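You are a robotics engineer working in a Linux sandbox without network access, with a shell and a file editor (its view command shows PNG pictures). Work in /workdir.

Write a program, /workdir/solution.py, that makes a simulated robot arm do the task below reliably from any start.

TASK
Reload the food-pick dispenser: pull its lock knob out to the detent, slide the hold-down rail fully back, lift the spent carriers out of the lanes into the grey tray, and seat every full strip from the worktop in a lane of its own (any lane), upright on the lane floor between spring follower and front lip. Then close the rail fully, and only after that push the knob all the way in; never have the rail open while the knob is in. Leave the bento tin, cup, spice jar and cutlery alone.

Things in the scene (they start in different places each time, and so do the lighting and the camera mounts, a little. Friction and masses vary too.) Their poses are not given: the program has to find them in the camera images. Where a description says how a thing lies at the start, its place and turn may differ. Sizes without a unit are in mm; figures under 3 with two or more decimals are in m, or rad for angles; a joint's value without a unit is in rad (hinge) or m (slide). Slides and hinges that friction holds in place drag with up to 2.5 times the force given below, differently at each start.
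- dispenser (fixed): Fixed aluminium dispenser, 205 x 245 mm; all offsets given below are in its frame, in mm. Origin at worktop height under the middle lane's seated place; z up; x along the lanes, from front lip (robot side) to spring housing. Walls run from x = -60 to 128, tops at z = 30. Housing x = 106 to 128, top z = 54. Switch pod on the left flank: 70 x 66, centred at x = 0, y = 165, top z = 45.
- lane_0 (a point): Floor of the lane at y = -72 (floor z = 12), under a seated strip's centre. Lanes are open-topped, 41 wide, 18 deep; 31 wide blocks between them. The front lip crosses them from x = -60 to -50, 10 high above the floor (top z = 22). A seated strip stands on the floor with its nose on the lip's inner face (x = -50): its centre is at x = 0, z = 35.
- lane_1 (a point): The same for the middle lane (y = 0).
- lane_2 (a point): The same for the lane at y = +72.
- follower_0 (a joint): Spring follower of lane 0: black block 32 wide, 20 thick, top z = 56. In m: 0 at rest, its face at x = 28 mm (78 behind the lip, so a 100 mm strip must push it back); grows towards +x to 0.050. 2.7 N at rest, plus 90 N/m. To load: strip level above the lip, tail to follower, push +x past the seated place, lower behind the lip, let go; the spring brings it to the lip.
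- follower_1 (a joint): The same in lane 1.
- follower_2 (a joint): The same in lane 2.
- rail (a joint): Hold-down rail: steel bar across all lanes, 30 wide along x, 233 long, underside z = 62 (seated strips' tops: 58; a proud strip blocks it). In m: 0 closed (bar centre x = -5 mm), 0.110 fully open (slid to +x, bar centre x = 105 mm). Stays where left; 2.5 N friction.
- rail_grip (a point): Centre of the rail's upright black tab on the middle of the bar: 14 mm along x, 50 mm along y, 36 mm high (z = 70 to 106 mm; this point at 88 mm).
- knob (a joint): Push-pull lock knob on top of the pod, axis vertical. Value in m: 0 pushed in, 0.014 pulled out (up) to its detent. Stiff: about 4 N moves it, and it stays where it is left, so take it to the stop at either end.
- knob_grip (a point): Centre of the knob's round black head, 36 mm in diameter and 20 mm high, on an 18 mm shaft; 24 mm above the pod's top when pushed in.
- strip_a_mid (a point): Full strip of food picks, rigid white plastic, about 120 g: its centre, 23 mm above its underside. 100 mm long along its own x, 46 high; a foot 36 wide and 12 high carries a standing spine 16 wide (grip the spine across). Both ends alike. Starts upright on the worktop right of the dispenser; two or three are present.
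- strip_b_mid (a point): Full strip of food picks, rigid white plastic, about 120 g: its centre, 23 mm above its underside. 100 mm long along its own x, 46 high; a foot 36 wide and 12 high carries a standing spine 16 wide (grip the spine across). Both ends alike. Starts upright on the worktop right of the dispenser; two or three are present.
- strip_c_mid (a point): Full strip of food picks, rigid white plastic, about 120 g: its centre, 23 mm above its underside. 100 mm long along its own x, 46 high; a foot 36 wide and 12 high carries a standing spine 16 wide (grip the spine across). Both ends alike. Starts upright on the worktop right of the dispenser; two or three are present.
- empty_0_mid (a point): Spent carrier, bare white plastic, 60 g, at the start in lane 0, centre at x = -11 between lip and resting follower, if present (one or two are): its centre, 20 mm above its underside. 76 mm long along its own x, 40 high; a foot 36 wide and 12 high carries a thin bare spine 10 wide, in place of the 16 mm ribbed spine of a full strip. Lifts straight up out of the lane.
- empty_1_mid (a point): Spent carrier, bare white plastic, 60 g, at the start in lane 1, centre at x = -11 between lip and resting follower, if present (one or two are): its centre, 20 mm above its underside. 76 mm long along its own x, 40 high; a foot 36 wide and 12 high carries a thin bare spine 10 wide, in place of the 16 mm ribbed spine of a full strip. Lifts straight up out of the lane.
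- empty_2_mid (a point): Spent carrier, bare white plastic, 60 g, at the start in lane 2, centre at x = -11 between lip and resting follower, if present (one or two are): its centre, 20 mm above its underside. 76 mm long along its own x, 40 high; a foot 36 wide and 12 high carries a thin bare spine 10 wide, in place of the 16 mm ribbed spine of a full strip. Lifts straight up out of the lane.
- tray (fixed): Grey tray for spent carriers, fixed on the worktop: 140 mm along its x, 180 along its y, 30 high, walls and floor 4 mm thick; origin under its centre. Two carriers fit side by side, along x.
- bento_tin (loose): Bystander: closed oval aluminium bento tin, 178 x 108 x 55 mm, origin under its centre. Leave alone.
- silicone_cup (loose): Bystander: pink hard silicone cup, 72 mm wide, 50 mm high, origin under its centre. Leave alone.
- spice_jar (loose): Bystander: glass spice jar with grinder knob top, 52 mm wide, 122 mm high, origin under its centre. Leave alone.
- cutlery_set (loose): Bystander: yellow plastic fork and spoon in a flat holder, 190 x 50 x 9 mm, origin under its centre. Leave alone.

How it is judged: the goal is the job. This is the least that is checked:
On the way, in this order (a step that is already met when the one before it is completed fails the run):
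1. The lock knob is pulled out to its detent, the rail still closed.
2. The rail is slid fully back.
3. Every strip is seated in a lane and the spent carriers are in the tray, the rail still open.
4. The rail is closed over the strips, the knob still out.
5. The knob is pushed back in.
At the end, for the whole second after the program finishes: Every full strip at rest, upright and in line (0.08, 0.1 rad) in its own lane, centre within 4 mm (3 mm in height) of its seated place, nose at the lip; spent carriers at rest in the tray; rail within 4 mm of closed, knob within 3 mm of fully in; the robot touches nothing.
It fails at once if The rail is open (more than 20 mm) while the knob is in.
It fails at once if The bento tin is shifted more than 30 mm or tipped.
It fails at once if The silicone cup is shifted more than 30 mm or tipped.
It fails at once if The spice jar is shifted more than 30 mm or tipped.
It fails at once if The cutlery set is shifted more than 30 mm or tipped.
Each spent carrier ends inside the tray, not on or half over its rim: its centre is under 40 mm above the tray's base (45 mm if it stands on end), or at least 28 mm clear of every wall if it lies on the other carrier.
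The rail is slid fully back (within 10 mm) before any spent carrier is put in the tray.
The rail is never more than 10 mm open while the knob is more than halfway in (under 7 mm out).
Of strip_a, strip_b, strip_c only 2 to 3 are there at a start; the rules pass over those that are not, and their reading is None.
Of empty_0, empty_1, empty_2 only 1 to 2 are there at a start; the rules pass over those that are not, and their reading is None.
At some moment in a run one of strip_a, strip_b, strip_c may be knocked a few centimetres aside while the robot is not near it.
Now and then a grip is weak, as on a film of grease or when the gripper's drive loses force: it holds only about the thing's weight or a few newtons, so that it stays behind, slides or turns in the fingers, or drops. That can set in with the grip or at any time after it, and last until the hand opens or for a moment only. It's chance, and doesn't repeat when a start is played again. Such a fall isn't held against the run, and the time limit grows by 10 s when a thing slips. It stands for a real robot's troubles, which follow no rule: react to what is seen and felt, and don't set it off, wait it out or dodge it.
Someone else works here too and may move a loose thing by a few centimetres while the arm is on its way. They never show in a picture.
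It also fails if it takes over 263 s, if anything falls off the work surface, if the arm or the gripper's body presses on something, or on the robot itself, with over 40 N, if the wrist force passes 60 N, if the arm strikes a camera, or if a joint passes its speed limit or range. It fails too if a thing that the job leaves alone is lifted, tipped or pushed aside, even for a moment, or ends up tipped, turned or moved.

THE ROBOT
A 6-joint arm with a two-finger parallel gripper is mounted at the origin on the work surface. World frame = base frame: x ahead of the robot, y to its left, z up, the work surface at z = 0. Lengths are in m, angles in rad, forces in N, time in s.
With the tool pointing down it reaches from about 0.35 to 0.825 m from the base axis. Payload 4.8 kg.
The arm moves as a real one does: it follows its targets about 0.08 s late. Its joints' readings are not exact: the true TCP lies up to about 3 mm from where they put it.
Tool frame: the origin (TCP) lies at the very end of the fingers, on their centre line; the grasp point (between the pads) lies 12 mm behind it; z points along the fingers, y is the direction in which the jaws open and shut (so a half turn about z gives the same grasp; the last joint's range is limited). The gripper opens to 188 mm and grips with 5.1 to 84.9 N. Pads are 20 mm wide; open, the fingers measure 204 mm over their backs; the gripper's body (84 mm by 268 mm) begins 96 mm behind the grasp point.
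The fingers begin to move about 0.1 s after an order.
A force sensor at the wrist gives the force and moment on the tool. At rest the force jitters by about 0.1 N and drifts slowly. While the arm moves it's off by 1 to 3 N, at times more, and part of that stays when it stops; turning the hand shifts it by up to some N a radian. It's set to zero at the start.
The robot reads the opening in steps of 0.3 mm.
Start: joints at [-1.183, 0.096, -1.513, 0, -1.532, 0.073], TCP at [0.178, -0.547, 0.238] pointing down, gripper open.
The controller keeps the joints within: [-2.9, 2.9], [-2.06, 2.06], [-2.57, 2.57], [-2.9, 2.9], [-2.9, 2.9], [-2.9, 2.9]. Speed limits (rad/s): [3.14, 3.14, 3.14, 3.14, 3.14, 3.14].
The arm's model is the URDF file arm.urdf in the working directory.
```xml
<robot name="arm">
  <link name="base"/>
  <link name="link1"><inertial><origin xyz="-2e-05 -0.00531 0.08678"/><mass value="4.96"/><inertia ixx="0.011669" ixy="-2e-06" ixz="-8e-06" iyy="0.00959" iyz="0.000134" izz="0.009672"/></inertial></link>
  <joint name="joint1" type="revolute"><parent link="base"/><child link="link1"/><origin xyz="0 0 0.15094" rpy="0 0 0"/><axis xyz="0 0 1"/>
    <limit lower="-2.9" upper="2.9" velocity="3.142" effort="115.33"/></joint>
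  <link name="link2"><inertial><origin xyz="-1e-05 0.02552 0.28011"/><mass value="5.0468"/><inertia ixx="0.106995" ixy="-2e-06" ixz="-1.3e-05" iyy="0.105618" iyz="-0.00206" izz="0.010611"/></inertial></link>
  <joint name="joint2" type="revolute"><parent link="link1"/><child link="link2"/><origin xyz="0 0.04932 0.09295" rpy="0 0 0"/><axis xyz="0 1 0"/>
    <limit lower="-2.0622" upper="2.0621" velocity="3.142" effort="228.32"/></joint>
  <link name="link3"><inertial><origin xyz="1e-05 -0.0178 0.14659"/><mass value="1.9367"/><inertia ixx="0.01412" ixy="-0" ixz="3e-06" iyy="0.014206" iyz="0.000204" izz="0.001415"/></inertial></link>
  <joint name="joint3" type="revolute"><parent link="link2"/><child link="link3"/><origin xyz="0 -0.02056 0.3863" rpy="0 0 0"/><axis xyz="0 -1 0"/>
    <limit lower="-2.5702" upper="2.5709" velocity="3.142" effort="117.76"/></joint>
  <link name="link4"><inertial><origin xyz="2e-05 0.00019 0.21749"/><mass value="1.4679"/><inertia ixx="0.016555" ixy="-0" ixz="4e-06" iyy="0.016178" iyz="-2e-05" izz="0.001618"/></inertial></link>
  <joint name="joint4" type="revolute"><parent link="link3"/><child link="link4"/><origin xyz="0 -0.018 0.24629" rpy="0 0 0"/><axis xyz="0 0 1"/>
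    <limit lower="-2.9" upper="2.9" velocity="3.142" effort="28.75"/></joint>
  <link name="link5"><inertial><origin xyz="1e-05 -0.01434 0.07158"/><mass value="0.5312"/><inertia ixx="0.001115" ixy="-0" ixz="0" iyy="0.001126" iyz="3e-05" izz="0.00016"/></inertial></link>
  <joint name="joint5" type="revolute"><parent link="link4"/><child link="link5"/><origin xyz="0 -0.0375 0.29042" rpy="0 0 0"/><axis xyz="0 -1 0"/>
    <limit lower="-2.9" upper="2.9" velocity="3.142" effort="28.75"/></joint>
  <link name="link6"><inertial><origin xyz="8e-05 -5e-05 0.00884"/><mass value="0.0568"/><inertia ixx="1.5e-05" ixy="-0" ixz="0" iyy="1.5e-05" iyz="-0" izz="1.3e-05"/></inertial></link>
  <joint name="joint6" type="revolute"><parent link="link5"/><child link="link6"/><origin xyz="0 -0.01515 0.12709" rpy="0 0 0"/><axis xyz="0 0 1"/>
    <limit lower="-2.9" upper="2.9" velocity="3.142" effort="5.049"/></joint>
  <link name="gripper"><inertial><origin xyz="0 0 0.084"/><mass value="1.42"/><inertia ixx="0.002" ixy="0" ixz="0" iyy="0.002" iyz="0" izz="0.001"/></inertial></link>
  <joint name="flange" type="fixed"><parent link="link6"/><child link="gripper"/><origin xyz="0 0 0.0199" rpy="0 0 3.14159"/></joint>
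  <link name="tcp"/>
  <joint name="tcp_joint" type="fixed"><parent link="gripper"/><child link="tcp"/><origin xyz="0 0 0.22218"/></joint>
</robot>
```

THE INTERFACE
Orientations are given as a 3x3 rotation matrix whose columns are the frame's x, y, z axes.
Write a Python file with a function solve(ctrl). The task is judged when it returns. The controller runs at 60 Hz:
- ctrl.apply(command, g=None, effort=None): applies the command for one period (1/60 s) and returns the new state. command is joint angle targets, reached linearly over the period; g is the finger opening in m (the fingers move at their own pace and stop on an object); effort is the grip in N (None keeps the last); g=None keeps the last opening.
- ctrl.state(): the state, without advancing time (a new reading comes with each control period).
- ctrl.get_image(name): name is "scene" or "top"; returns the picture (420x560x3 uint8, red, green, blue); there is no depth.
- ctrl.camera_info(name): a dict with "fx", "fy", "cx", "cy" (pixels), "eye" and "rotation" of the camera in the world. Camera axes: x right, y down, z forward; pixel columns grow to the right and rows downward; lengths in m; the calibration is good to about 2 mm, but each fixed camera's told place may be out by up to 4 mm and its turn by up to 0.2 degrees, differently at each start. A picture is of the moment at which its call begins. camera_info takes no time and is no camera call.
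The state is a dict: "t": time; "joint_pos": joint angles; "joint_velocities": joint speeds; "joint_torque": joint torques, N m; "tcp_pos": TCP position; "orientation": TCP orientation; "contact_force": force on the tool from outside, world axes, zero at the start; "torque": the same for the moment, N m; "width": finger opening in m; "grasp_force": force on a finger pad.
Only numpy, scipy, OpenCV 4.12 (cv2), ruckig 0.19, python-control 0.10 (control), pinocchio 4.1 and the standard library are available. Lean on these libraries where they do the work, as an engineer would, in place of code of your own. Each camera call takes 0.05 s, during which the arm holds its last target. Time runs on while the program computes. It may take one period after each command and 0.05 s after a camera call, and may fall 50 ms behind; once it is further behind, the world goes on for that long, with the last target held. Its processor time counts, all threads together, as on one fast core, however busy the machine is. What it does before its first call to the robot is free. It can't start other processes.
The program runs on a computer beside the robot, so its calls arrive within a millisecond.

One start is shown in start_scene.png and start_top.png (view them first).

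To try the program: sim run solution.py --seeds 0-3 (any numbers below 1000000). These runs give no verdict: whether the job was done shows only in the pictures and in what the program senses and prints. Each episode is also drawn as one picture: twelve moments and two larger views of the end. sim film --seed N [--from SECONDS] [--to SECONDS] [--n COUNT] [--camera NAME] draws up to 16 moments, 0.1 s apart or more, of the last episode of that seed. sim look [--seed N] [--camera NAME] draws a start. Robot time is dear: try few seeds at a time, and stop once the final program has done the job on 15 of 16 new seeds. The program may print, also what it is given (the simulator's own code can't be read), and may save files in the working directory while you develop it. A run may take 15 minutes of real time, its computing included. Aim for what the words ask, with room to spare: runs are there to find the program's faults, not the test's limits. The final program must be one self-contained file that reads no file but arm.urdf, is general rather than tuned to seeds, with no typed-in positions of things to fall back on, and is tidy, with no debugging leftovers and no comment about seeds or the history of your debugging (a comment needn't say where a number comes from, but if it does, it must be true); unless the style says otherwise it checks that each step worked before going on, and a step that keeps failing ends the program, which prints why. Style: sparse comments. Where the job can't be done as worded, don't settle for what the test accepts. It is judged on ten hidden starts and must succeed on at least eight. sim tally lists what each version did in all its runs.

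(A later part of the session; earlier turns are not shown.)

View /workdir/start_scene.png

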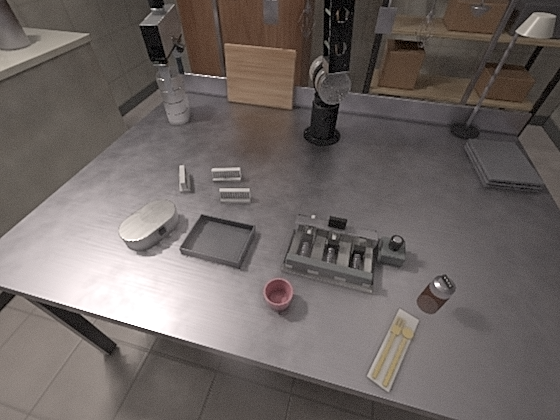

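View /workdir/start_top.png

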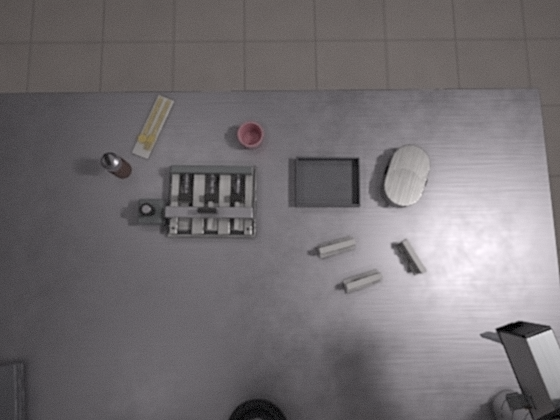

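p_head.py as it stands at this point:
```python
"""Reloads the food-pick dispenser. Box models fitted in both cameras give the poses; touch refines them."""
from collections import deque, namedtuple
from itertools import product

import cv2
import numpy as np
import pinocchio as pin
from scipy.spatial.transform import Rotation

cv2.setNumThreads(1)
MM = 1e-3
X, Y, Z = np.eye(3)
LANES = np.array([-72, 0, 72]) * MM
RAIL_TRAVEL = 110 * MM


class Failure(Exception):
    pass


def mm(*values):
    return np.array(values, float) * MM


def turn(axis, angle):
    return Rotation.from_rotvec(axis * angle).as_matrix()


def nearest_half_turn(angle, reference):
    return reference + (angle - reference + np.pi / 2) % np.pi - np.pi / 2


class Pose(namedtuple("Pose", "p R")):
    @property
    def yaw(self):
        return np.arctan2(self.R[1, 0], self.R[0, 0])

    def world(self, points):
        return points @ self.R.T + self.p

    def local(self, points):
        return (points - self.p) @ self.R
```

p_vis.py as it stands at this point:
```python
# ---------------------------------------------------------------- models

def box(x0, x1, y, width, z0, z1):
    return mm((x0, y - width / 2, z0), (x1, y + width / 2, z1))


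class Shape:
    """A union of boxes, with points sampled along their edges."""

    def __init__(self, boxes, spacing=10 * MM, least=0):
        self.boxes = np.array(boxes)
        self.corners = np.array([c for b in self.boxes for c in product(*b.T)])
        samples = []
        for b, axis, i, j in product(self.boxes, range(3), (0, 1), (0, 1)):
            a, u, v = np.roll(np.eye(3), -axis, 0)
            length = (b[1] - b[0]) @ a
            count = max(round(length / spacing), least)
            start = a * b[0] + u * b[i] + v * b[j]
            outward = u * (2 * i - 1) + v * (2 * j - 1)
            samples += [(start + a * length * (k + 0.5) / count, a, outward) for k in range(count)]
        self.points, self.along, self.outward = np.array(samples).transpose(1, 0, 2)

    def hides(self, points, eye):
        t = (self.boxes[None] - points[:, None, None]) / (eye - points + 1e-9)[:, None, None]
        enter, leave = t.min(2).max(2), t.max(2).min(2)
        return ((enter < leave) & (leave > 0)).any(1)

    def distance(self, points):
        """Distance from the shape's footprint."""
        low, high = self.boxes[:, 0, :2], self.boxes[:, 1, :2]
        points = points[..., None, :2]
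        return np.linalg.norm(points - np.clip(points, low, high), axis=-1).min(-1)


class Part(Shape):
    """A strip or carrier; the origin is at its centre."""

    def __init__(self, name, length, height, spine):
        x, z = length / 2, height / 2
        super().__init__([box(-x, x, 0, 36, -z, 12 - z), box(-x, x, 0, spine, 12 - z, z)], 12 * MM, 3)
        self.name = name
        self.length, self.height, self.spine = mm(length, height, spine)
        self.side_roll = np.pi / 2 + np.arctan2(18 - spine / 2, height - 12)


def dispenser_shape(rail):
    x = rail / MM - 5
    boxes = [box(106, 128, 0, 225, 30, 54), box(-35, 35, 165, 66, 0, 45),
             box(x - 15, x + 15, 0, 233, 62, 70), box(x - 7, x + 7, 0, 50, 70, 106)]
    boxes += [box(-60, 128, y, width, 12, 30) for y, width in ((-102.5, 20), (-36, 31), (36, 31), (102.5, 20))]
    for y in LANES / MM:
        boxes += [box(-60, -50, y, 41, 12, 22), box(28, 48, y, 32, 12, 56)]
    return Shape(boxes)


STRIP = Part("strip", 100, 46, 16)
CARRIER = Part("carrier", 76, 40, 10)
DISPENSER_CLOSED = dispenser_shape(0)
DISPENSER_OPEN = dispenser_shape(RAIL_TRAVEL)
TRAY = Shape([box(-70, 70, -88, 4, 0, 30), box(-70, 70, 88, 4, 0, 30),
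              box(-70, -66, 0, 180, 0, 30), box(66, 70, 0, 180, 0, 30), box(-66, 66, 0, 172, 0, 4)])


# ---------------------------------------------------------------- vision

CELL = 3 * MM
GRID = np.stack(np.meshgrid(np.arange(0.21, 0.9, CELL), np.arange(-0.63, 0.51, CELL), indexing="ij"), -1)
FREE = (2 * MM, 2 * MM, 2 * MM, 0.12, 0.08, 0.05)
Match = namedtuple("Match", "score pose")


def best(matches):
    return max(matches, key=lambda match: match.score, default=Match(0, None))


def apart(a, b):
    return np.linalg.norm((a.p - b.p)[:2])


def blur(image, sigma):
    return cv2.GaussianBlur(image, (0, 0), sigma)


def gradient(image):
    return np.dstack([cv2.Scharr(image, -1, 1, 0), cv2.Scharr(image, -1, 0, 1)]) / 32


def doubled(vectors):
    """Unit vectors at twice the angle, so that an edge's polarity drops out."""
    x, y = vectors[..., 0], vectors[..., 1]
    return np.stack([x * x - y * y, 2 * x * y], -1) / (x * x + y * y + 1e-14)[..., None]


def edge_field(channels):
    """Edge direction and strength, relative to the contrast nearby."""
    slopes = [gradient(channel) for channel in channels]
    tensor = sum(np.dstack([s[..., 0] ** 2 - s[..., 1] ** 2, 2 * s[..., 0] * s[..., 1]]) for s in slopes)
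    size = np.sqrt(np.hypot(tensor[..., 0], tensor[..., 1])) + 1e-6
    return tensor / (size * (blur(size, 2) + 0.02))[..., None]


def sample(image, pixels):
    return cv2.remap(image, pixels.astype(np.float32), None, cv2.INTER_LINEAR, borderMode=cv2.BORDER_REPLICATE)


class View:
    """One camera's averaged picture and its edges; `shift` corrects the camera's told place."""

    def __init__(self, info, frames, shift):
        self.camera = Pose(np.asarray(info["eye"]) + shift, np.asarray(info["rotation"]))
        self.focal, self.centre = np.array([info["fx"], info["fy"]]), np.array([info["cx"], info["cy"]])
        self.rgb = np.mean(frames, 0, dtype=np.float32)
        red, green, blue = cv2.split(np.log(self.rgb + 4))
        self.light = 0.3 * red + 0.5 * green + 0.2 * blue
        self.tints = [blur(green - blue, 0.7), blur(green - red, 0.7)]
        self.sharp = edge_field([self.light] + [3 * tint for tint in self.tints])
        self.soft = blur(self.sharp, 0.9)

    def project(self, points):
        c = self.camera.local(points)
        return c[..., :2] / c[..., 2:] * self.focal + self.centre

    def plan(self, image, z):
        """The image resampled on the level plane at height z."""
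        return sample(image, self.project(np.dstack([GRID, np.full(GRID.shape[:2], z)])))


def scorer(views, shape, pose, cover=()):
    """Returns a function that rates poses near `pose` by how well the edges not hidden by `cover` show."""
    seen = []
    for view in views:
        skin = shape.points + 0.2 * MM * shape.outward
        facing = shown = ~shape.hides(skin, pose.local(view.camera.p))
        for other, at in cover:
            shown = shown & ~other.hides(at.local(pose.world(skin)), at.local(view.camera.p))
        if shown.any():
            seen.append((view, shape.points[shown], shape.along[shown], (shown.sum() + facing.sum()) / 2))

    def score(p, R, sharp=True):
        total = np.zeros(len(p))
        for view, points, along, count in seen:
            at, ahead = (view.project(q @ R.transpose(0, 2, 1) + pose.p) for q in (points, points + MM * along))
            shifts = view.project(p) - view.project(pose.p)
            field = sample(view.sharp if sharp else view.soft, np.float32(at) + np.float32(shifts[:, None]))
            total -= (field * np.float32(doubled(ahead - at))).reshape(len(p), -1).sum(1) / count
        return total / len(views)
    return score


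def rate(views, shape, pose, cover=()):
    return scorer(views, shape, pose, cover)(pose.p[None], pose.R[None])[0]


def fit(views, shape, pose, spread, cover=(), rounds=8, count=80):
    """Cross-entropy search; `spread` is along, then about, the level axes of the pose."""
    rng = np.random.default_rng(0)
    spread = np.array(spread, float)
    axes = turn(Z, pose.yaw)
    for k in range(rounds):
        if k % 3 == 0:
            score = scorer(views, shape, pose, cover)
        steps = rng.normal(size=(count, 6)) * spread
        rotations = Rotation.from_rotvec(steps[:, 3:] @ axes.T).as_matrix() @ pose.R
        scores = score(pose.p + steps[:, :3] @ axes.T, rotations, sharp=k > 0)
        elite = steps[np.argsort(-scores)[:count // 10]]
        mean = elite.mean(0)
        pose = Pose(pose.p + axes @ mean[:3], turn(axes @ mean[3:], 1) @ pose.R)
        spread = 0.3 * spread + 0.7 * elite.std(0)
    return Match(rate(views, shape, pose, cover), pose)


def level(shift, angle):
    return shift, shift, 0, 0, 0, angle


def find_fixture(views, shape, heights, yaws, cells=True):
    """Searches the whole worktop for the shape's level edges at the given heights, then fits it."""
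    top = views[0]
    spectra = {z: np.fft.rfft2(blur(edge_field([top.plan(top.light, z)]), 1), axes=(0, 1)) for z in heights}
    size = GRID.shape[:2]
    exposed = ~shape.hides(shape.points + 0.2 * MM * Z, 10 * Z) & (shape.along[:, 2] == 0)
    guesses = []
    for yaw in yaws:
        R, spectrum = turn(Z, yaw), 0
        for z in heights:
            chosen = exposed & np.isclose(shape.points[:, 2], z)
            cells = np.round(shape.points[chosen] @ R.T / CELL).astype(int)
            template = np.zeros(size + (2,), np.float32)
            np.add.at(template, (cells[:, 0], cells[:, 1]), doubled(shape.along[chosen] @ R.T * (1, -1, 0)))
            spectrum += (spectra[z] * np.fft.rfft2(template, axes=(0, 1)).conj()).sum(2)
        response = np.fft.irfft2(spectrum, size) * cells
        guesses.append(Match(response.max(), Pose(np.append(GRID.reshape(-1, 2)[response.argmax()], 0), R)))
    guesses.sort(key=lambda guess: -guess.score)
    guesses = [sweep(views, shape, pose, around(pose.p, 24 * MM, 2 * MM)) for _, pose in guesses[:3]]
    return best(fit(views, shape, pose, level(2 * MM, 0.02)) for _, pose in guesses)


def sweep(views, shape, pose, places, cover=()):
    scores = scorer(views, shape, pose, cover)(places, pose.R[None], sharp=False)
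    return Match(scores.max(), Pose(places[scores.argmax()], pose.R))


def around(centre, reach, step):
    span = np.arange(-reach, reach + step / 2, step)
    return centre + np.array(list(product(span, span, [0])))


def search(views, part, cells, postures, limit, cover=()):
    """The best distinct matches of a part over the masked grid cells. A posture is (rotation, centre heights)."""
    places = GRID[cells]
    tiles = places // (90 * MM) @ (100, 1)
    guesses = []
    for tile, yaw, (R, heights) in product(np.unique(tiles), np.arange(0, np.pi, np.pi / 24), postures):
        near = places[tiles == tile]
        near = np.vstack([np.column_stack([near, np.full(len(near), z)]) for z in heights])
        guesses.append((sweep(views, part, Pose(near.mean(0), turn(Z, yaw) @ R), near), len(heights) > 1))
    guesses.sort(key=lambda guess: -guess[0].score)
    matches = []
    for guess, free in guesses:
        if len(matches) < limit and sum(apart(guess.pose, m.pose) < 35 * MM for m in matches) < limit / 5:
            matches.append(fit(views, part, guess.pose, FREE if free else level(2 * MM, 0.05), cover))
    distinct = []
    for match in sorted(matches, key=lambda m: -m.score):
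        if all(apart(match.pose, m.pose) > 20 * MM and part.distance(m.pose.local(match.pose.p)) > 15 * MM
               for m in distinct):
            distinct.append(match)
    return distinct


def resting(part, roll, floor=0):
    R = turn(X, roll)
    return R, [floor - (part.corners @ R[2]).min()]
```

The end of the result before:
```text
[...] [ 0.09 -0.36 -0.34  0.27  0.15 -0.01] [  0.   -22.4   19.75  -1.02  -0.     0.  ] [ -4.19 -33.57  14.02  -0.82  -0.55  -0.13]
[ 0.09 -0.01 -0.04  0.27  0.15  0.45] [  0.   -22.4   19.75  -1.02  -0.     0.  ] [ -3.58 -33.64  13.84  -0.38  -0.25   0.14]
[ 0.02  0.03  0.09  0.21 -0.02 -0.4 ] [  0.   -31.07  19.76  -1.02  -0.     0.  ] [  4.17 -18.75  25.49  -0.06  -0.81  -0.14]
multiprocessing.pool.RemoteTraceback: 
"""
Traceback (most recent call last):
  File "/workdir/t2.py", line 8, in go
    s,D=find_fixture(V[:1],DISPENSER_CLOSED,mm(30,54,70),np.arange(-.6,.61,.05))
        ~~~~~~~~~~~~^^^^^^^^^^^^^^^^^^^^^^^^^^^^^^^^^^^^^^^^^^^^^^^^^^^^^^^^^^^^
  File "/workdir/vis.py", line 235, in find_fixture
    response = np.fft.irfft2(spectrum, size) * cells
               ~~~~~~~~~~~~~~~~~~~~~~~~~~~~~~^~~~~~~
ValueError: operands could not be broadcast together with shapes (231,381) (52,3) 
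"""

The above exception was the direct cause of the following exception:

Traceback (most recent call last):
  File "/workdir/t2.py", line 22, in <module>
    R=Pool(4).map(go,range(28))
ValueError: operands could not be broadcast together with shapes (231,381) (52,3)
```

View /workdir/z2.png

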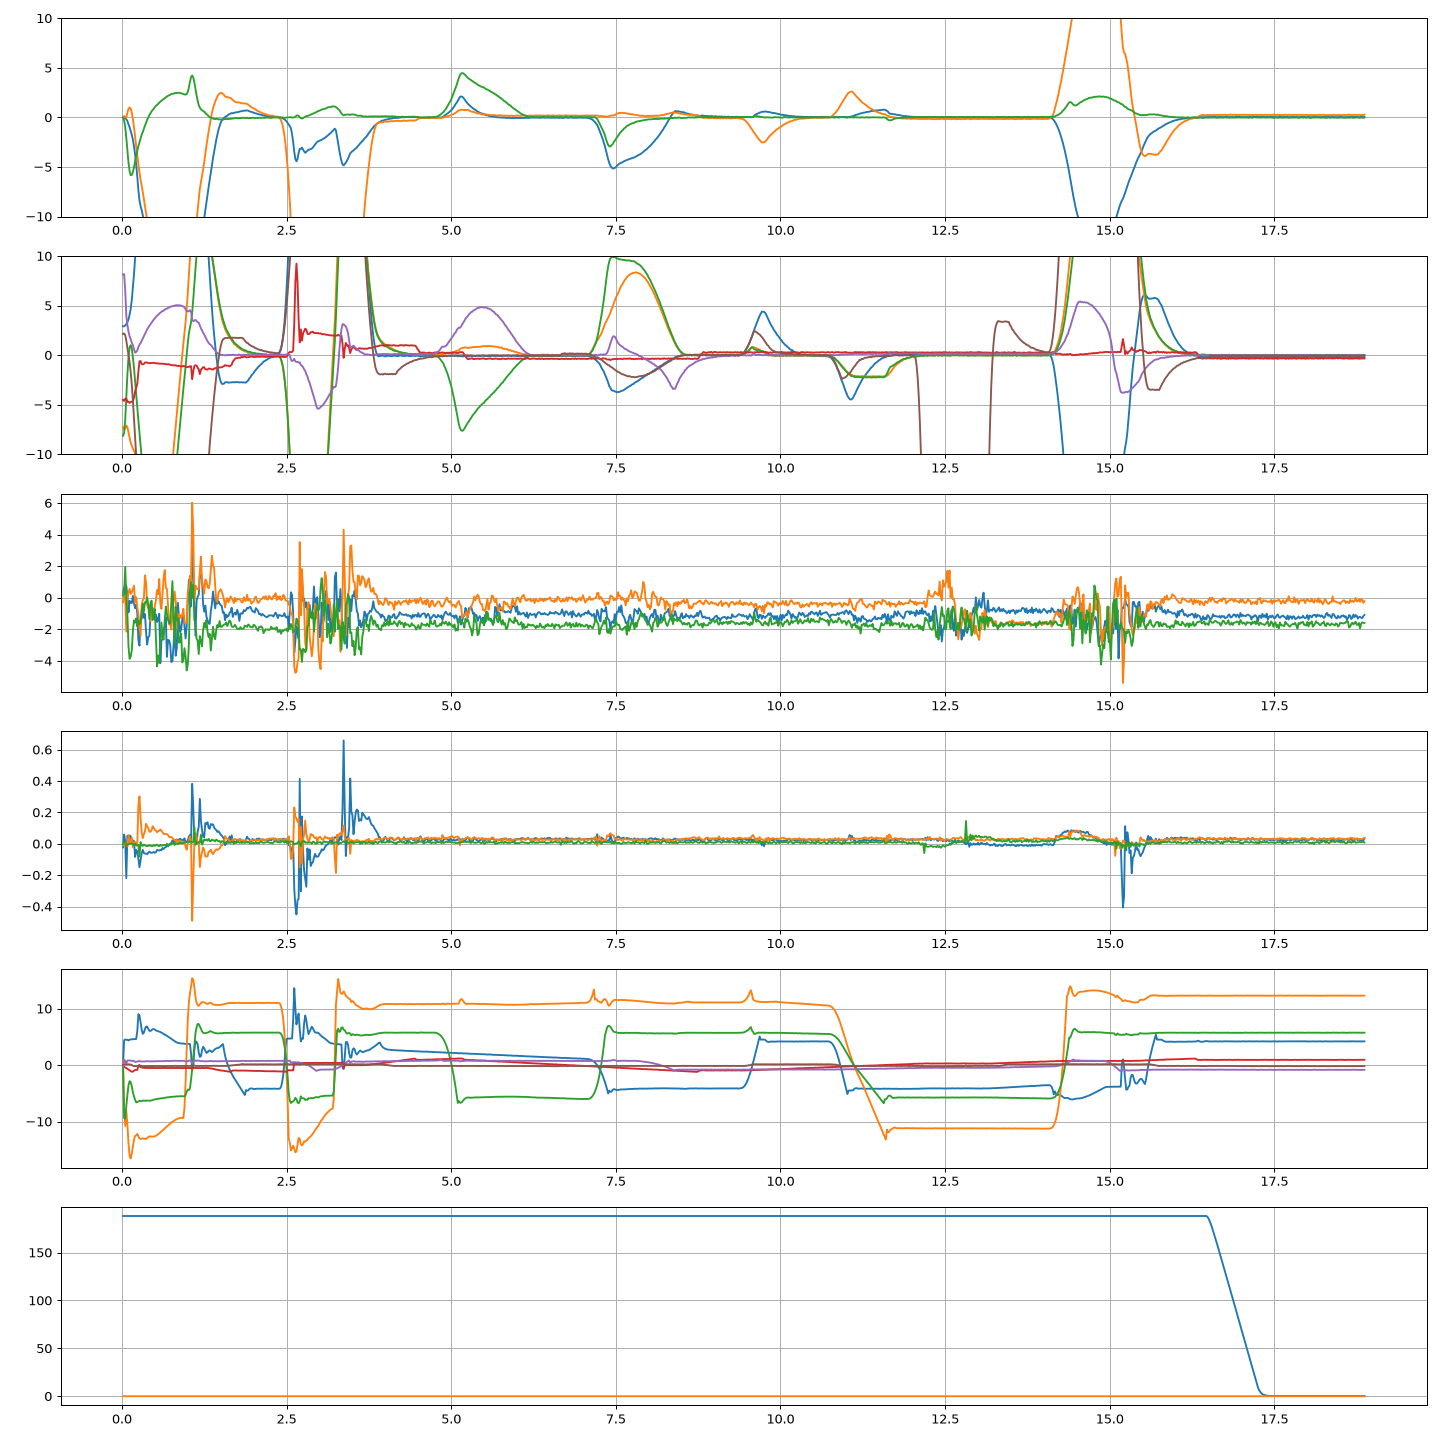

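```bash
cd /workdir; sed -i 's/            cells = np.round(shape/            index = np.round(shape/; s/(cells\[:, 0\], cells\[:, 1\])/(index[:, 0], index[:, 1])/' p_vis.py
cat p_head.py p_vis.py > vis.py; export OMP_NUM_THREADS=1 OPENBLAS_NUM_THREADS=1; python3 t2.py | cut -d T -f2
cat > p_arm.py <<'E'
# ---------------------------------------------------------------- arm

PERIOD = 1 / 60
FAST, CARRY, SLOW, CREEP = 0.45, 0.25, 0.06, 0.015
BUMP = 22


def down(yaw):
    return turn(Z, yaw) @ np.diag([1.0, -1, -1])


class Arm:
    """Straight, force-guarded tool moves. `p` and `R` are the commanded pose."""

    def __init__(self, ctrl):
        self.ctrl = ctrl
        self.model = pin.buildModelFromUrdf("arm.urdf")
        self.data, self.frame = self.model.createData(), self.model.getFrameId("tcp")
        self.state = ctrl.state()
        self.q, self.p, self.R = (np.array(self.state[key]) for key in ("joint_pos", "tcp_pos", "orientation"))
        self.forces = deque([self.state["contact_force"]], maxlen=10)
        self.bias = np.zeros(3)
        self.opening = self.effort = self.held = None

    @property
    def tcp(self):
        return np.array(self.state["tcp_pos"])

    @property
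    def width(self):
        return self.state["width"]

    def force(self, samples=3):
        return np.mean(list(self.forces)[-samples:], 0) - self.bias

    def step(self, p, R):
        self.p, self.R = p, R
        q = self.q
        for _ in range(2):
            J = pin.computeFrameJacobian(self.model, self.data, q, self.frame, pin.LOCAL_WORLD_ALIGNED)
            tool = pin.updateFramePlacement(self.model, self.data, self.frame)
            error = np.concatenate([p - tool.translation, pin.log3(R @ tool.rotation.T)])
            q = q + J.T @ np.linalg.solve(J @ J.T + 1e-5 * np.eye(6), error)
        if (abs(q) > self.model.upperPositionLimit - 0.03).any() or np.linalg.norm(error[:3]) > 5 * MM:
            raise Failure("a target is out of the arm's reach")
        excess = np.max(abs(q - self.q) / (0.75 * self.model.velocityLimit * PERIOD))
        self.q = self.q + (q - self.q) / max(excess, 1)
        self.state = self.ctrl.apply(self.q, self.opening, self.effort)
        self.forces.append(self.state["contact_force"])

    def wait(self, seconds):
        for _ in range(round(seconds / PERIOD)):
            self.step(self.p, self.R)

    def settle(self, tolerance=0.6 * MM):
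        for _ in range(15):
            self.wait(0.1)
            if np.linalg.norm(self.tcp - self.p) < tolerance:
                break

    def tare(self):
        self.settle(1.2 * MM)
        self.wait(0.15)
        self.bias = np.mean(self.forces, 0)

    def try_move(self, p, R=None, speed=FAST, until=None):
        """Returns False, stopping where the tool is, if `until` comes true or the tool bumps into something."""
        p0, R0, force0 = self.p, self.R, self.force()
        line, rotation = p - p0, pin.log3((R0 if R is None else R) @ R0.T)
        length = max(np.linalg.norm(line), 0.25 * np.linalg.norm(rotation), 1e-6)
        limits, path = InputParameter(1), Trajectory(1)
        limits.target_position = [length]
        limits.max_velocity, limits.max_acceleration, limits.max_jerk = [speed], [max(2.5 * speed, 0.3)], [6]
        Ruckig(1).calculate(limits, path)

        def go(share):
            self.step(p0 + share * line, pin.exp3(share * rotation) @ R0)

        for t in np.arange(PERIOD, path.duration + 0.12, PERIOD):
            share = path.at_time(min(t, path.duration))[0][0] / length
            go(share)
            bumped = min(np.linalg.norm(self.force()), np.linalg.norm(self.force() - force0)) > BUMP
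            dropped = self.held is not None and self.width < self.held / 2
            if bumped or dropped or (until and until()):
                reached = np.clip(share + (self.tcp - self.p) @ line / length ** 2, 0, share)
                for back in np.linspace(share, reached, 2 + int((share - reached) * length / (3 * MM)))[1:]:
                    go(back)
                if dropped:
                    raise Mishap("it fell from the fingers")
                return False
        return True

    def move(self, p, R=None, speed=FAST):
        if not self.try_move(p, R, speed):
            raise Mishap("the hand met something on its way")

    def rise(self, z, speed=CARRY):
        if self.p[2] < z:
            self.move(np.append(self.p[:2], z), speed=speed)

    def touch(self, direction, distance, force, speed=CREEP):
        """Advances until `force` resists; returns whether it did."""
        return not self.try_move(self.p + direction * distance, speed=speed,
                                 until=lambda: -self.force() @ direction > force)

    def jaws(self, opening, effort=30, wait=True):
        self.opening, self.effort, self.held = opening, effort, None
        if wait:
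            self.wait(0.2)
            for _ in range(20):
                before = self.width
                self.wait(0.1)
                if abs(self.width - before) < 0.4 * MM:
                    break

    def centre_on(self, size):
        """Closes lightly on a fixed thing and moves sideways until both fingers touch it."""
        axis = self.R[:, 1]
        self.jaws(0, 8)
        for _ in range(6):
            gap, push = self.width - size, self.force(6) @ axis
            if gap < -3 * MM:
                break
            if gap < 0.8 * MM and abs(push) < 3:
                return self.tcp
            shift = np.sign(push) * max(gap, 0) / 2 + push * 0.04 * MM
            self.move(self.p + axis * ((self.tcp - self.p) @ axis + shift), speed=SLOW)
            self.settle(0.4 * MM)
        raise Mishap(f"the fingers closed to {self.width / MM:.1f} mm on a thing {size / MM:.0f} mm wide")


E
sed -i 's/^from scipy.spatial/from ruckig import InputParameter, Ruckig, Trajectory\nfrom scipy.spatial/' p_head.py
python3 - <<'E'
s=open('p_head.py').read()
s=s.replace('''class Failure(Exception):
    pass
''','''class Failure(Exception):
    """The job cannot go on."""


class Mishap(Failure):
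    """A step went wrong but can be tried again."""
''')
open('p_head.py','w').write(s)
E
cat > p_job.py <<'E'
# ---------------------------------------------------------------- the job

TRAVEL_Z = 150 * MM
CARRY_CLEARANCE = 64 * MM
GRIP_HEIGHT = 22 * MM  # fingertips above a part's underside
LANE_FLOOR = 12 * MM
GROUND = np.dstack([GRID, np.zeros(GRID.shape[:2])])


class Job:
    def __init__(self, ctrl):
        self.ctrl, self.arm = ctrl, Arm(ctrl)
        self.park = self.arm.p
        self.shifts = {"top": np.zeros(3), "scene": np.zeros(3)}

    def view(self, name, frames=3):
        images = [self.ctrl.get_image(name) for _ in range(frames)]
        return View(self.ctrl.camera_info(name), images, self.shifts[name])

    def look(self):
        if np.linalg.norm(self.arm.p - self.park) > MM:
            self.arm.rise(TRAVEL_Z)
            self.arm.move(self.park, down(np.arctan2(self.park[1], self.park[0]) / 2))
            self.arm.wait(0.15)
        return [self.view(name) for name in self.shifts]

    def at(self, x, y, z):
        return self.dispenser.world(mm(x, y, z))

    def hover(self, p, R, opening):
        arm = self.arm
        arm.jaws(opening, wait=False)
        if np.linalg.norm((p - arm.p)[:2]) > 20 * MM or not np.allclose(R, arm.R, atol=0.1):
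            arm.rise(TRAVEL_Z)
            arm.move(np.append(p[:2], TRAVEL_Z), R)
        arm.move(p, R, CARRY)
        arm.tare()

    def survey(self):
        top, scene = self.look()
        score, pose = find_fixture([top], DISPENSER_CLOSED, mm(30, 54, 70), np.arange(-0.8, 0.81, 0.05))
        seen = sweep([scene], DISPENSER_CLOSED, pose, around(pose.p, 18 * MM, 2 * MM)).pose
        self.shifts["scene"] = pose.p - fit([scene], DISPENSER_CLOSED, seen, level(MM, 0.005)).pose.p
        views = self.look()
        score, self.dispenser = fit(views, DISPENSER_CLOSED, pose, level(0.5 * MM, 0.005))
        clear = DISPENSER_CLOSED.distance(self.dispenser.local(GROUND)) > 60 * MM
        score, self.tray = find_fixture(views, TRAY, mm(30), np.arange(-1.57, 1.57, 0.06), clear)

    def correct(self, axis, felt, expected):
        direction = self.dispenser.R @ axis
        shift = direction * ((felt - expected) @ direction)
        dbg('correct', axis, shift * 1e3)
        self.dispenser, self.tray = (Pose(pose.p + shift, pose.R) for pose in (self.dispenser, self.tray))
        self.shifts = {name: old + shift for name, old in self.shifts.items()}

    def gauge(self):
        arm = self.arm
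        self.hover(self.at(-5, 0, 114), down(self.dispenser.yaw), 0)
        if not arm.touch(-Z, 18 * MM, 3, 0.01):
            raise Mishap("the rail's tab is not where it was seen")
        dbg('z', arm.tcp[2] * 1e3 - 106)
        arm.rise(114 * MM)
        arm.jaws(80 * MM)
        arm.touch(-Z, 30 * MM, 8, SLOW)
        arm.tare()
        self.correct(Y, arm.centre_on(50 * MM), self.at(-5, 0, 0))
        arm.jaws(70 * MM)

    def pull_knob(self):
        arm = self.arm
        self.hover(self.at(0, 165, 100), down(self.dispenser.yaw + np.pi / 2), 66 * MM)
        arm.touch(-Z, 41 * MM, 8, SLOW)
        arm.tare()
        self.correct(X, arm.centre_on(36 * MM), self.at(0, 165, 0))
        arm.jaws(0, 50)
        r = arm.touch(Z, 22 * MM, 16)
        dbg('knob', r, arm.tcp[2] * 1e3 - 59, arm.force())
        arm.jaws(60 * MM)

    def slide_rail(self, start, end):
        arm = self.arm
        self.hover(self.at(start - 5, 0, 114), down(self.dispenser.yaw + np.pi / 2), 36 * MM)
        arm.touch(-Z, 34 * MM, 8, SLOW)
        arm.tare()
        arm.jaws(0, 20)
        dbg('tab', arm.width, arm.force())
        d = self.dispenser.R[:, 0] * np.sign(end - start)
        r = arm.touch(d, (abs(end - start) - 5) * MM, 14, SLOW) or arm.touch(d, 14 * MM, 14)
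        dbg('rail', r, self.dispenser.local(arm.tcp) * 1e3, arm.force(), arm.width)
        arm.jaws(36 * MM)

    def pick(self, part, pose):
        arm = self.arm
        R = down(nearest_half_turn(pose.yaw, self.dispenser.yaw))
        p = pose.world(Z * (GRIP_HEIGHT - part.height / 2))
        self.hover(p + 36 * MM * Z, R, part.spine + 24 * MM)
        self.view('scene', 2)
        r = arm.touch(-Z, 36 * MM, 6, SLOW)
        arm.settle(MM)
        arm.jaws(0, 50)
        dbg('pick', r, arm.width, arm.force())
        if arm.width < part.spine / 2:
            arm.jaws(30 * MM)
            return False
        arm.held = arm.width
        arm.rise(CARRY_CLEARANCE + GRIP_HEIGHT, 0.1)
        return True

    def discard(self, slot):
        arm = self.arm
        z = arm.p[2]
        arm.move(self.at(-11, -160, z / MM), speed=CARRY)
        arm.move(self.tray.world(np.array([0, slot, z])), down(self.tray.yaw), CARRY)
        arm.tare()
        r = arm.touch(-Z, z - GRIP_HEIGHT - 10 * MM, 5, SLOW) or arm.touch(-Z, 12 * MM, 3)
        dbg('tray', r, arm.tcp[2] - GRIP_HEIGHT)
        arm.jaws(34 * MM)

    def seat(self, lane):
        arm, ahead = self.arm, self.dispenser.R[:, 0]
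        z = arm.p[2] / MM
        def where(): return self.dispenser.local(arm.tcp - GRIP_HEIGHT * Z) * 1e3, arm.force() @ self.dispenser.R
        arm.move(self.at(-32, -190, z), down(self.dispenser.yaw), CARRY)
        arm.move(self.at(-32, lane / MM, z), speed=CARRY)
        arm.move(self.at(-32, lane / MM, 42) + GRIP_HEIGHT * Z, speed=SLOW)
        arm.tare()
        dbg('enter', arm.touch(-Z, 16 * MM, 3, 0.025), *where())
        dbg('push', arm.touch(ahead, 40 * MM, 14, 0.04), *where())
        dbg('lower', arm.touch(-Z, 20 * MM, 8), *where())
        arm.move(arm.p + MM * Z, speed=SLOW)
        dbg('lip', arm.touch(-ahead, 18 * MM, 3), *where())
        arm.jaws(32 * MM)

    def run(self):
        self.survey()
        self.gauge()
        self.pull_knob()
        self.slide_rail(0, 110)
        self.look()
        slots = [-40 * MM, 40 * MM]
        for lane in LANES:
            if slots and self.pick(CARRIER, Pose(self.at(-11, lane / MM, 32), self.dispenser.R)):
                self.discard(slots.pop(0))
        for lane in LANES[::-1]:
            V = self.look()
            busy = np.min([v.plan(blur(np.linalg.norm(v.soft, axis=2), 4), .023) for v in V], 0)
            D, T, G = self.dispenser, self.tray, GROUND
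            cells = (busy>.33)&(DISPENSER_CLOSED.distance(D.local(G))>.025)&(TRAY.distance(T.local(G))>.02)&(D.local(G)[...,1]<0)&(np.linalg.norm(GRID,axis=2)<.8)
            m = best(search(V, STRIP, cells, [resting(STRIP, 0)], 10))
            dbg('strip', m.score)
            if m.score < .6:
                break
            self.pick(STRIP, m.pose)
            self.seat(lane)
        self.look()
        self.slide_rail(110, 0)
        self.hover(self.at(0, 165, 102), self.arm.R, 0)
        dbg('in', self.arm.touch(-Z, 32 * MM, 16), self.arm.tcp)
        self.look()


def solve(ctrl):
    try:
        Job(ctrl).run()
    except Failure as failure:
        print(f"Stopped: {failure}")
E
cat > p_dev.py <<'E'


import pickle, traceback
np.set_printoptions(precision=3, suppress=True, linewidth=200)
class Rec:
    def __init__(s, c): s.c = c; s.log = []; s.imgs = []; s.job = None
    def apply(s, q, g=None, e=None):
        st = s.c.apply(q, g, e); s.log.append((st['t'], *st['tcp_pos'], *st['contact_force'], st['width'], st['grasp_force'], *s.job.arm.p, *st['torque'])); return st
    def state(s): return s.c.state()
    def camera_info(s, n): return s.c.camera_info(n)
    def get_image(s, n): return s.c.get_image(n)
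_print = print
def dbg(*a): _print('%.1f' % REC.c.state()['t'], *a)
print = dbg
_view = Job.view
def view(self, name, *a, **k):
    v = _view(self, name, *a, **k); REC.imgs.append((REC.c.state()['t'], name, v.rgb, self.shifts[name].copy())); return v
Job.view = view
def solve(ctrl):
    global REC
    REC = Rec(ctrl); job = REC.job = Job(REC)
    try:
        job.run(); dbg('DONE')
    except Exception as e:
        dbg('STOPPED', repr(e), traceback.format_exc()[-700:])
        try:
            job.arm.jaws(job.arm.width + .02); job.look()
        except Exception: pass
    name = 'data/r_%d.pkl' % (int(abs(ctrl.camera_info('top')['eye'][0]) * 1e7) % 100000)
    pickle.dump(dict(log=np.array(REC.log), imgs=[(t, n, i.astype('f2'), s) for t, n, i, s in REC.imgs], info={n: ctrl.camera_info(n) for n in ('top', 'scene')}, D=tuple(job.dispenser), T=tuple(job.tray)), open(name, 'wb'))
    _print(name)
E
cat > go.sh <<'E'
cat p_head.py p_vis.py p_arm.py p_job.py p_dev.py $2 > dev.py
sim run dev.py --seeds $1 > run.log; cat run.log >> all.log
python3 - <<'P'
import re,os
for l in open('run.log'):
    m=re.match(r'seed (\d+):',l)
    if m: s=m[1]
    m=re.search(r'data/r_\d+.pkl',l)
    if m: os.rename(m[0],f'data/run{s}.pkl')
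    else: print(l.rstrip().replace('(forces smoothed over 0.04 s; joint_speed as a share of its limit)',''))
P
E
time bash go.sh 0-1
```

View /workdir/z1.png

```text
 0.00 0.87 t 1.1 0.8 n 5529 | 1.11(0.64) 1.00(0.63) 0.50(0.47) 0.46(0.17) 0.44(0.68) 0.39(0.46)
 0.00 0.85 t 1.1 0.9 n 5901 | 0.96(0.64) 0.88(0.66) 0.56(0.28) 0.44(0.37) 0.38(0.57) 0.34(0.09)
 0.00 0.84 t 1.1 0.9 n 6097 | 1.20(0.61) 1.07(0.58) 0.52(0.14) 0.45(0.43) 0.34(0.61)
 0.00 0.85 t 1.1 0.9 n 7394 | 1.13(0.44) 1.12(0.59) 1.04(0.58) 0.48(0.37) 0.35(0.60) 0.27(0.24)
 0.00 0.93 t 1.2 0.9 n 5689 | 0.85(0.58) 0.84(0.60) 0.39(0.40) 0.37(0.47) 0.36(0.55) 0.30(0.28) 0.30(0.56) 0.29(0.38)
 0.00 0.83 t 1.1 1.0 n 7744 | 1.05(0.63) 1.04(0.54) 1.03(0.64) 0.48(0.28) 0.46(0.66)
 0.00 0.80 t 1.2 0.8 n 5564 | 1.09(0.63) 0.84(0.62) 0.82(0.59) 0.41(0.37) 0.36(0.49) 0.33(0.46) 0.33(0.61) 0.32(0.43)
 0.00 0.77 t 1.1 0.9 n 6420 | 1.10(0.72) 1.03(0.56) 0.88(0.64) 0.43(0.16) 0.34(0.58) 0.34(0.67) 0.22(0.52)
 0.00 0.98 t 1.1 0.8 n 5225 | 0.88(0.53) 0.77(0.55) 0.35(0.40) 0.33(0.51) 0.32(0.64) 0.31(0.44)
 0.00 0.76 t 1.1 0.9 n 6948 | 1.05(0.60) 1.02(0.67) 0.96(0.65) 0.41(0.70) 0.37(0.44) 0.34(0.24)
 0.00 0.91 t 1.1 0.9 n 6514 | 1.08(0.62) 0.88(0.62) 0.86(0.60) 0.40(0.67) 0.29(0.72) 0.27(0.59) 0.21(0.34)
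 0.00 1.03 t 1.1 1.1 n 7282 | 1.05(0.65) 0.92(0.65) 0.80(0.58) 0.43(0.46) 0.31(0.73) 0.31(0.10)
 0.00 0.81 t 1.0 0.9 n 7101 | 0.73(0.61) 0.73(0.61) 0.58(0.14) 0.37(0.46) 0.36(0.75)
 0.00 0.88 t 1.1 0.8 n 5850 | 0.95(0.58) 0.89(0.55) 0.82(0.65) 0.33(0.64) 0.32(0.31) 0.28(0.34) 0.25(0.52)
 0.00 0.75 t 1.1 0.8 n 5643 | 0.94(0.56) 0.93(0.72) 0.79(0.52) 0.34(0.54) 0.26(0.49)
 0.00 0.84 t 1.1 0.8 n 5188 | 0.90(0.63) 0.83(0.62) 0.68(0.71) 0.37(0.59) 0.35(0.58) 0.34(0.12)
 0.00 0.82 t 1.1 1.0 n 7741 | 0.84(0.70) 0.84(0.65) 0.73(0.59) 0.42(0.35) 0.41(0.16) 0.39(0.54)
 0.00 0.75 t 1.1 0.8 n 5075 | 1.14(0.63) 1.02(0.62) 0.40(0.46) 0.39(0.66) 0.34(0.39) 0.29(0.30)
 0.00 0.86 t 1.1 0.9 n 6812 | 1.13(0.58) 0.89(0.60) 0.78(0.59) 0.37(0.54) 0.34(0.49) 0.31(0.66)
 0.00 0.83 t 1.1 1.0 n 7771 | 1.04(0.68) 0.99(0.67) 0.65(0.58) 0.40(0.52) 0.35(0.64) 0.33(0.36)
 0.00 0.94 t 1.1 1.0 n 6652 | 0.87(0.56) 0.83(0.60) 0.50(0.14) 0.45(0.17) 0.33(0.51) 0.33(0.56) 0.32(0.56) 0.29(0.43)
 0.00 0.75 t 1.1 0.8 n 5406 | 1.10(0.72) 0.93(0.63) 0.43(0.08) 0.36(0.62) 0.27(0.54)
 0.00 0.75 t 1.1 0.9 n 5769 | 1.06(0.49) 0.92(0.64) 0.49(0.14) 0.37(0.20) 0.35(0.61) 0.31(0.70) 0.27(0.38)
 0.00 0.81 t 1.1 0.9 n 6345 | 1.03(0.72) 0.88(0.58) 0.75(0.53) 0.35(0.27) 0.33(0.60) 0.30(0.34) 0.29(0.61)
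 0.00 0.76 t 1.1 0.8 n 6050 | 1.16(0.65) 1.07(0.69) 1.05(0.51) 0.43(0.46) 0.32(0.60) 0.31(0.47) 0.30(0.52)
 0.00 0.78 t 1.1 0.9 n 6842 | 0.93(0.69) 0.83(0.67) 0.60(0.81) 0.47(0.57) 0.41(0.42)
 0.00 0.89 t 1.1 0.8 n 5844 | 0.89(0.66) 0.74(0.61) 0.71(0.66) 0.34(0.33) 0.33(0.37) 0.33(0.66)
 0.00 0.89 t 1.0 0.9 n 6707 | 0.91(0.60) 0.90(0.70) 0.75(0.55) 0.44(0.38) 0.38(0.43) 0.31(0.55) 0.27(0.49)
seed 0: ran (113.04 s, 2.91 s of it while the program computed)
  peaks : {'wrist_N': 51.47, 'joint_speed': 0.51}; upsets: ['strip_a knocked at 46.3 s']
  printed:
    6.3 z -0.9942048238436456
    9.4 correct [0. 1. 0.] [0.167 0.856 0.   ]
    15.1 correct [1. 0. 0.] [-0.898  0.176 -0.   ]
    17.0 knob True 14.292282854775891 [  4.774   6.794 -17.913]
    22.0 tab 0.01386 [ 0.813 -0.69  -0.714]
    25.2 rail True [105.46    0.061  79.64 ] [-15.692  -3.672  20.408] 0.014168
    34.8 pick False 0.000308 [ 0.416  0.04  -0.047]
    39.9 pick False 0.009856 [0.056 0.363 0.56 ]
    46.2 tray True 0.003918195602827551
    52.4 pick False 0.000308 [ 0.099 -0.598 -0.135]
    57.7 strip 1.1009630570748419
    62.2 pick False 0.015708 [-0.031  0.226  0.164]
    68.5 enter False [-31.922  71.887  25.973] [ 0.252 -0.091 -0.222]
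    69.8 push False [ 6.851 71.836 25.402] [-5.352 -1.231 -0.488]
    71.2 lower True [ 9.547 74.457 11.913] [-7.983 -3.49  10.815]
    72.9 lip True [-2.798 71.516 13.915] [ 4.724  0.846 -2.473]
    78.1 strip 0.8952760954160948
    82.3 pick False 0.015708 [-0.146  0.251  0.829]
    88.7 enter False [-32.054  -0.024  25.933] [-0.07   0.061  0.072]
    90.0 push False [ 6.652 -0.211 25.457] [-5.52  -0.845 -0.23 ]
    91.4 lower True [ 9.97   2.459 11.944] [-8.449 -3.087 11.813]
    93.0 lip True [-2.932  0.335 14.278] [ 3.949  1.693 -1.147]
    98.0 strip 0.3745561362980129
    103.3 tab 0.01386 [ 0.856  0.367 -0.686]
    106.5 rail True [-4.621 -0.117 79.926] [15.896  5.903 -5.032] 0.01386
    107.4 STOPPED Mishap('the hand met something on its way') Traceback (most recent call last):
      File "/workdir/dev.py", line 603, in solve
        job.run(); dbg('DONE')
        ~~~~~~~^^
      File "/workdir/dev.py", line 571, in run
        self.hover(self.at(0, 165, 102), self.arm.R, 0)
        ~~~~~~~~~~^^^^^^^^^^^^^^^^^^^^^^^^^^^^^^^^^^^^^
      File "/workdir/dev.py", line 448, in hover
        arm.rise(TRAVEL_Z)
        ~~~~~~~~^^^^^^^^^^
      File "/workdir/dev.py", line 382, in rise
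        self.move(np.append(self.p[:2], z), speed=speed)
        ~~~~~~~~~^^^^^^^^^^^^^^^^^^^^^^^^^^^^^^^^^^^^^^^
      File "/workdir/dev.py", line 378, in move
        raise Mishap("the hand met something on its way")
    program.Mishap: the hand met something on its way

seed 1: ran (111.87 s, 3.08 s of it while the program computed)
  peaks : {'wrist_N': 55.96, 'joint_speed': 0.48}; upsets: ['strip_c knocked at 38.7 s']
  printed:
    6.2 z -0.9810547389167255
    8.9 correct [0. 1. 0.] [ 0.342 -1.813 -0.   ]
    15.1 correct [1. 0. 0.] [2.966 0.559 0.   ]
    17.1 knob False 14.405453387293377 [  7.248   4.585 -13.061]
    22.1 tab 0.01386 [-0.843 -0.171  0.172]
    25.0 rail True [104.519  -0.42   79.677] [-14.533  -5.521  19.212] 0.014168
    34.5 pick False 0.009856 [ 0.171 -0.231  0.194]
    40.4 tray True 0.0038874357843225356
    46.5 pick False 0.000308 [-0.351 -0.044  0.128]
    51.7 pick False 0.000308 [-0.028  0.369 -0.274]
    57.0 strip 0.9573197689879657
    61.6 pick False 0.015708 [-0.251  0.052  0.643]
    67.9 enter False [-31.977  71.861  25.954] [0.357 0.059 0.449]
    69.2 push False [ 7.465 71.838 25.657] [-5.073 -1.112 -0.728]
    70.7 lower True [11.603 73.464 11.994] [-7.339 -0.391 10.396]
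    71.9 lip True [ 1.763 70.642 14.085] [ 5.526  0.969 -3.076]
    77.2 strip 0.9102243974890307
    81.5 pick False 0.015708 [0.006 0.033 0.823]
    87.5 enter False [-32.005  -0.144  25.943] [ 0.09  -0.04   0.181]
    88.8 push False [ 7.196 -0.322 25.454] [-5.377 -0.777 -0.977]
    90.2 lower True [11.538  0.795 11.945] [-8.571  0.158 11.279]
    91.8 lip True [-3.34  -1.588 14.182] [ 5.867 -0.064 -3.302]
    96.8 strip 0.505736407584247
    102.2 tab 0.01386 [-1.17   0.032  0.525]
    105.3 rail True [-5.489  0.699 79.873] [14.079  6.853 -2.673] 0.01386
    106.2 STOPPED Mishap('the hand met something on its way') Traceback (most recent call last):
      File "/workdir/dev.py", line 603, in solve
        job.run(); dbg('DONE')
        ~~~~~~~^^
      File "/workdir/dev.py", line 571, in run
        self.hover(self.at(0, 165, 102), self.arm.R, 0)
        ~~~~~~~~~~^^^^^^^^^^^^^^^^^^^^^^^^^^^^^^^^^^^^^
      File "/workdir/dev.py", line 448, in hover
        arm.rise(TRAVEL_Z)
        ~~~~~~~~^^^^^^^^^^
      File "/workdir/dev.py", line 382, in rise
        self.move(np.append(self.p[:2], z), speed=speed)
        ~~~~~~~~~^^^^^^^^^^^^^^^^^^^^^^^^^^^^^^^^^^^^^^^
      File "/workdir/dev.py", line 378, in move
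        raise Mishap("the hand met something on its way")
    program.Mishap: the hand met something on its way

seed 0 drawn, picture: /workdir/pics/film_31_0.png
seed 1 drawn, picture: /workdir/pics/film_31_1.png
2 run

real	1m12.276s
user	0m0.042s
sys	0m0.015s
```

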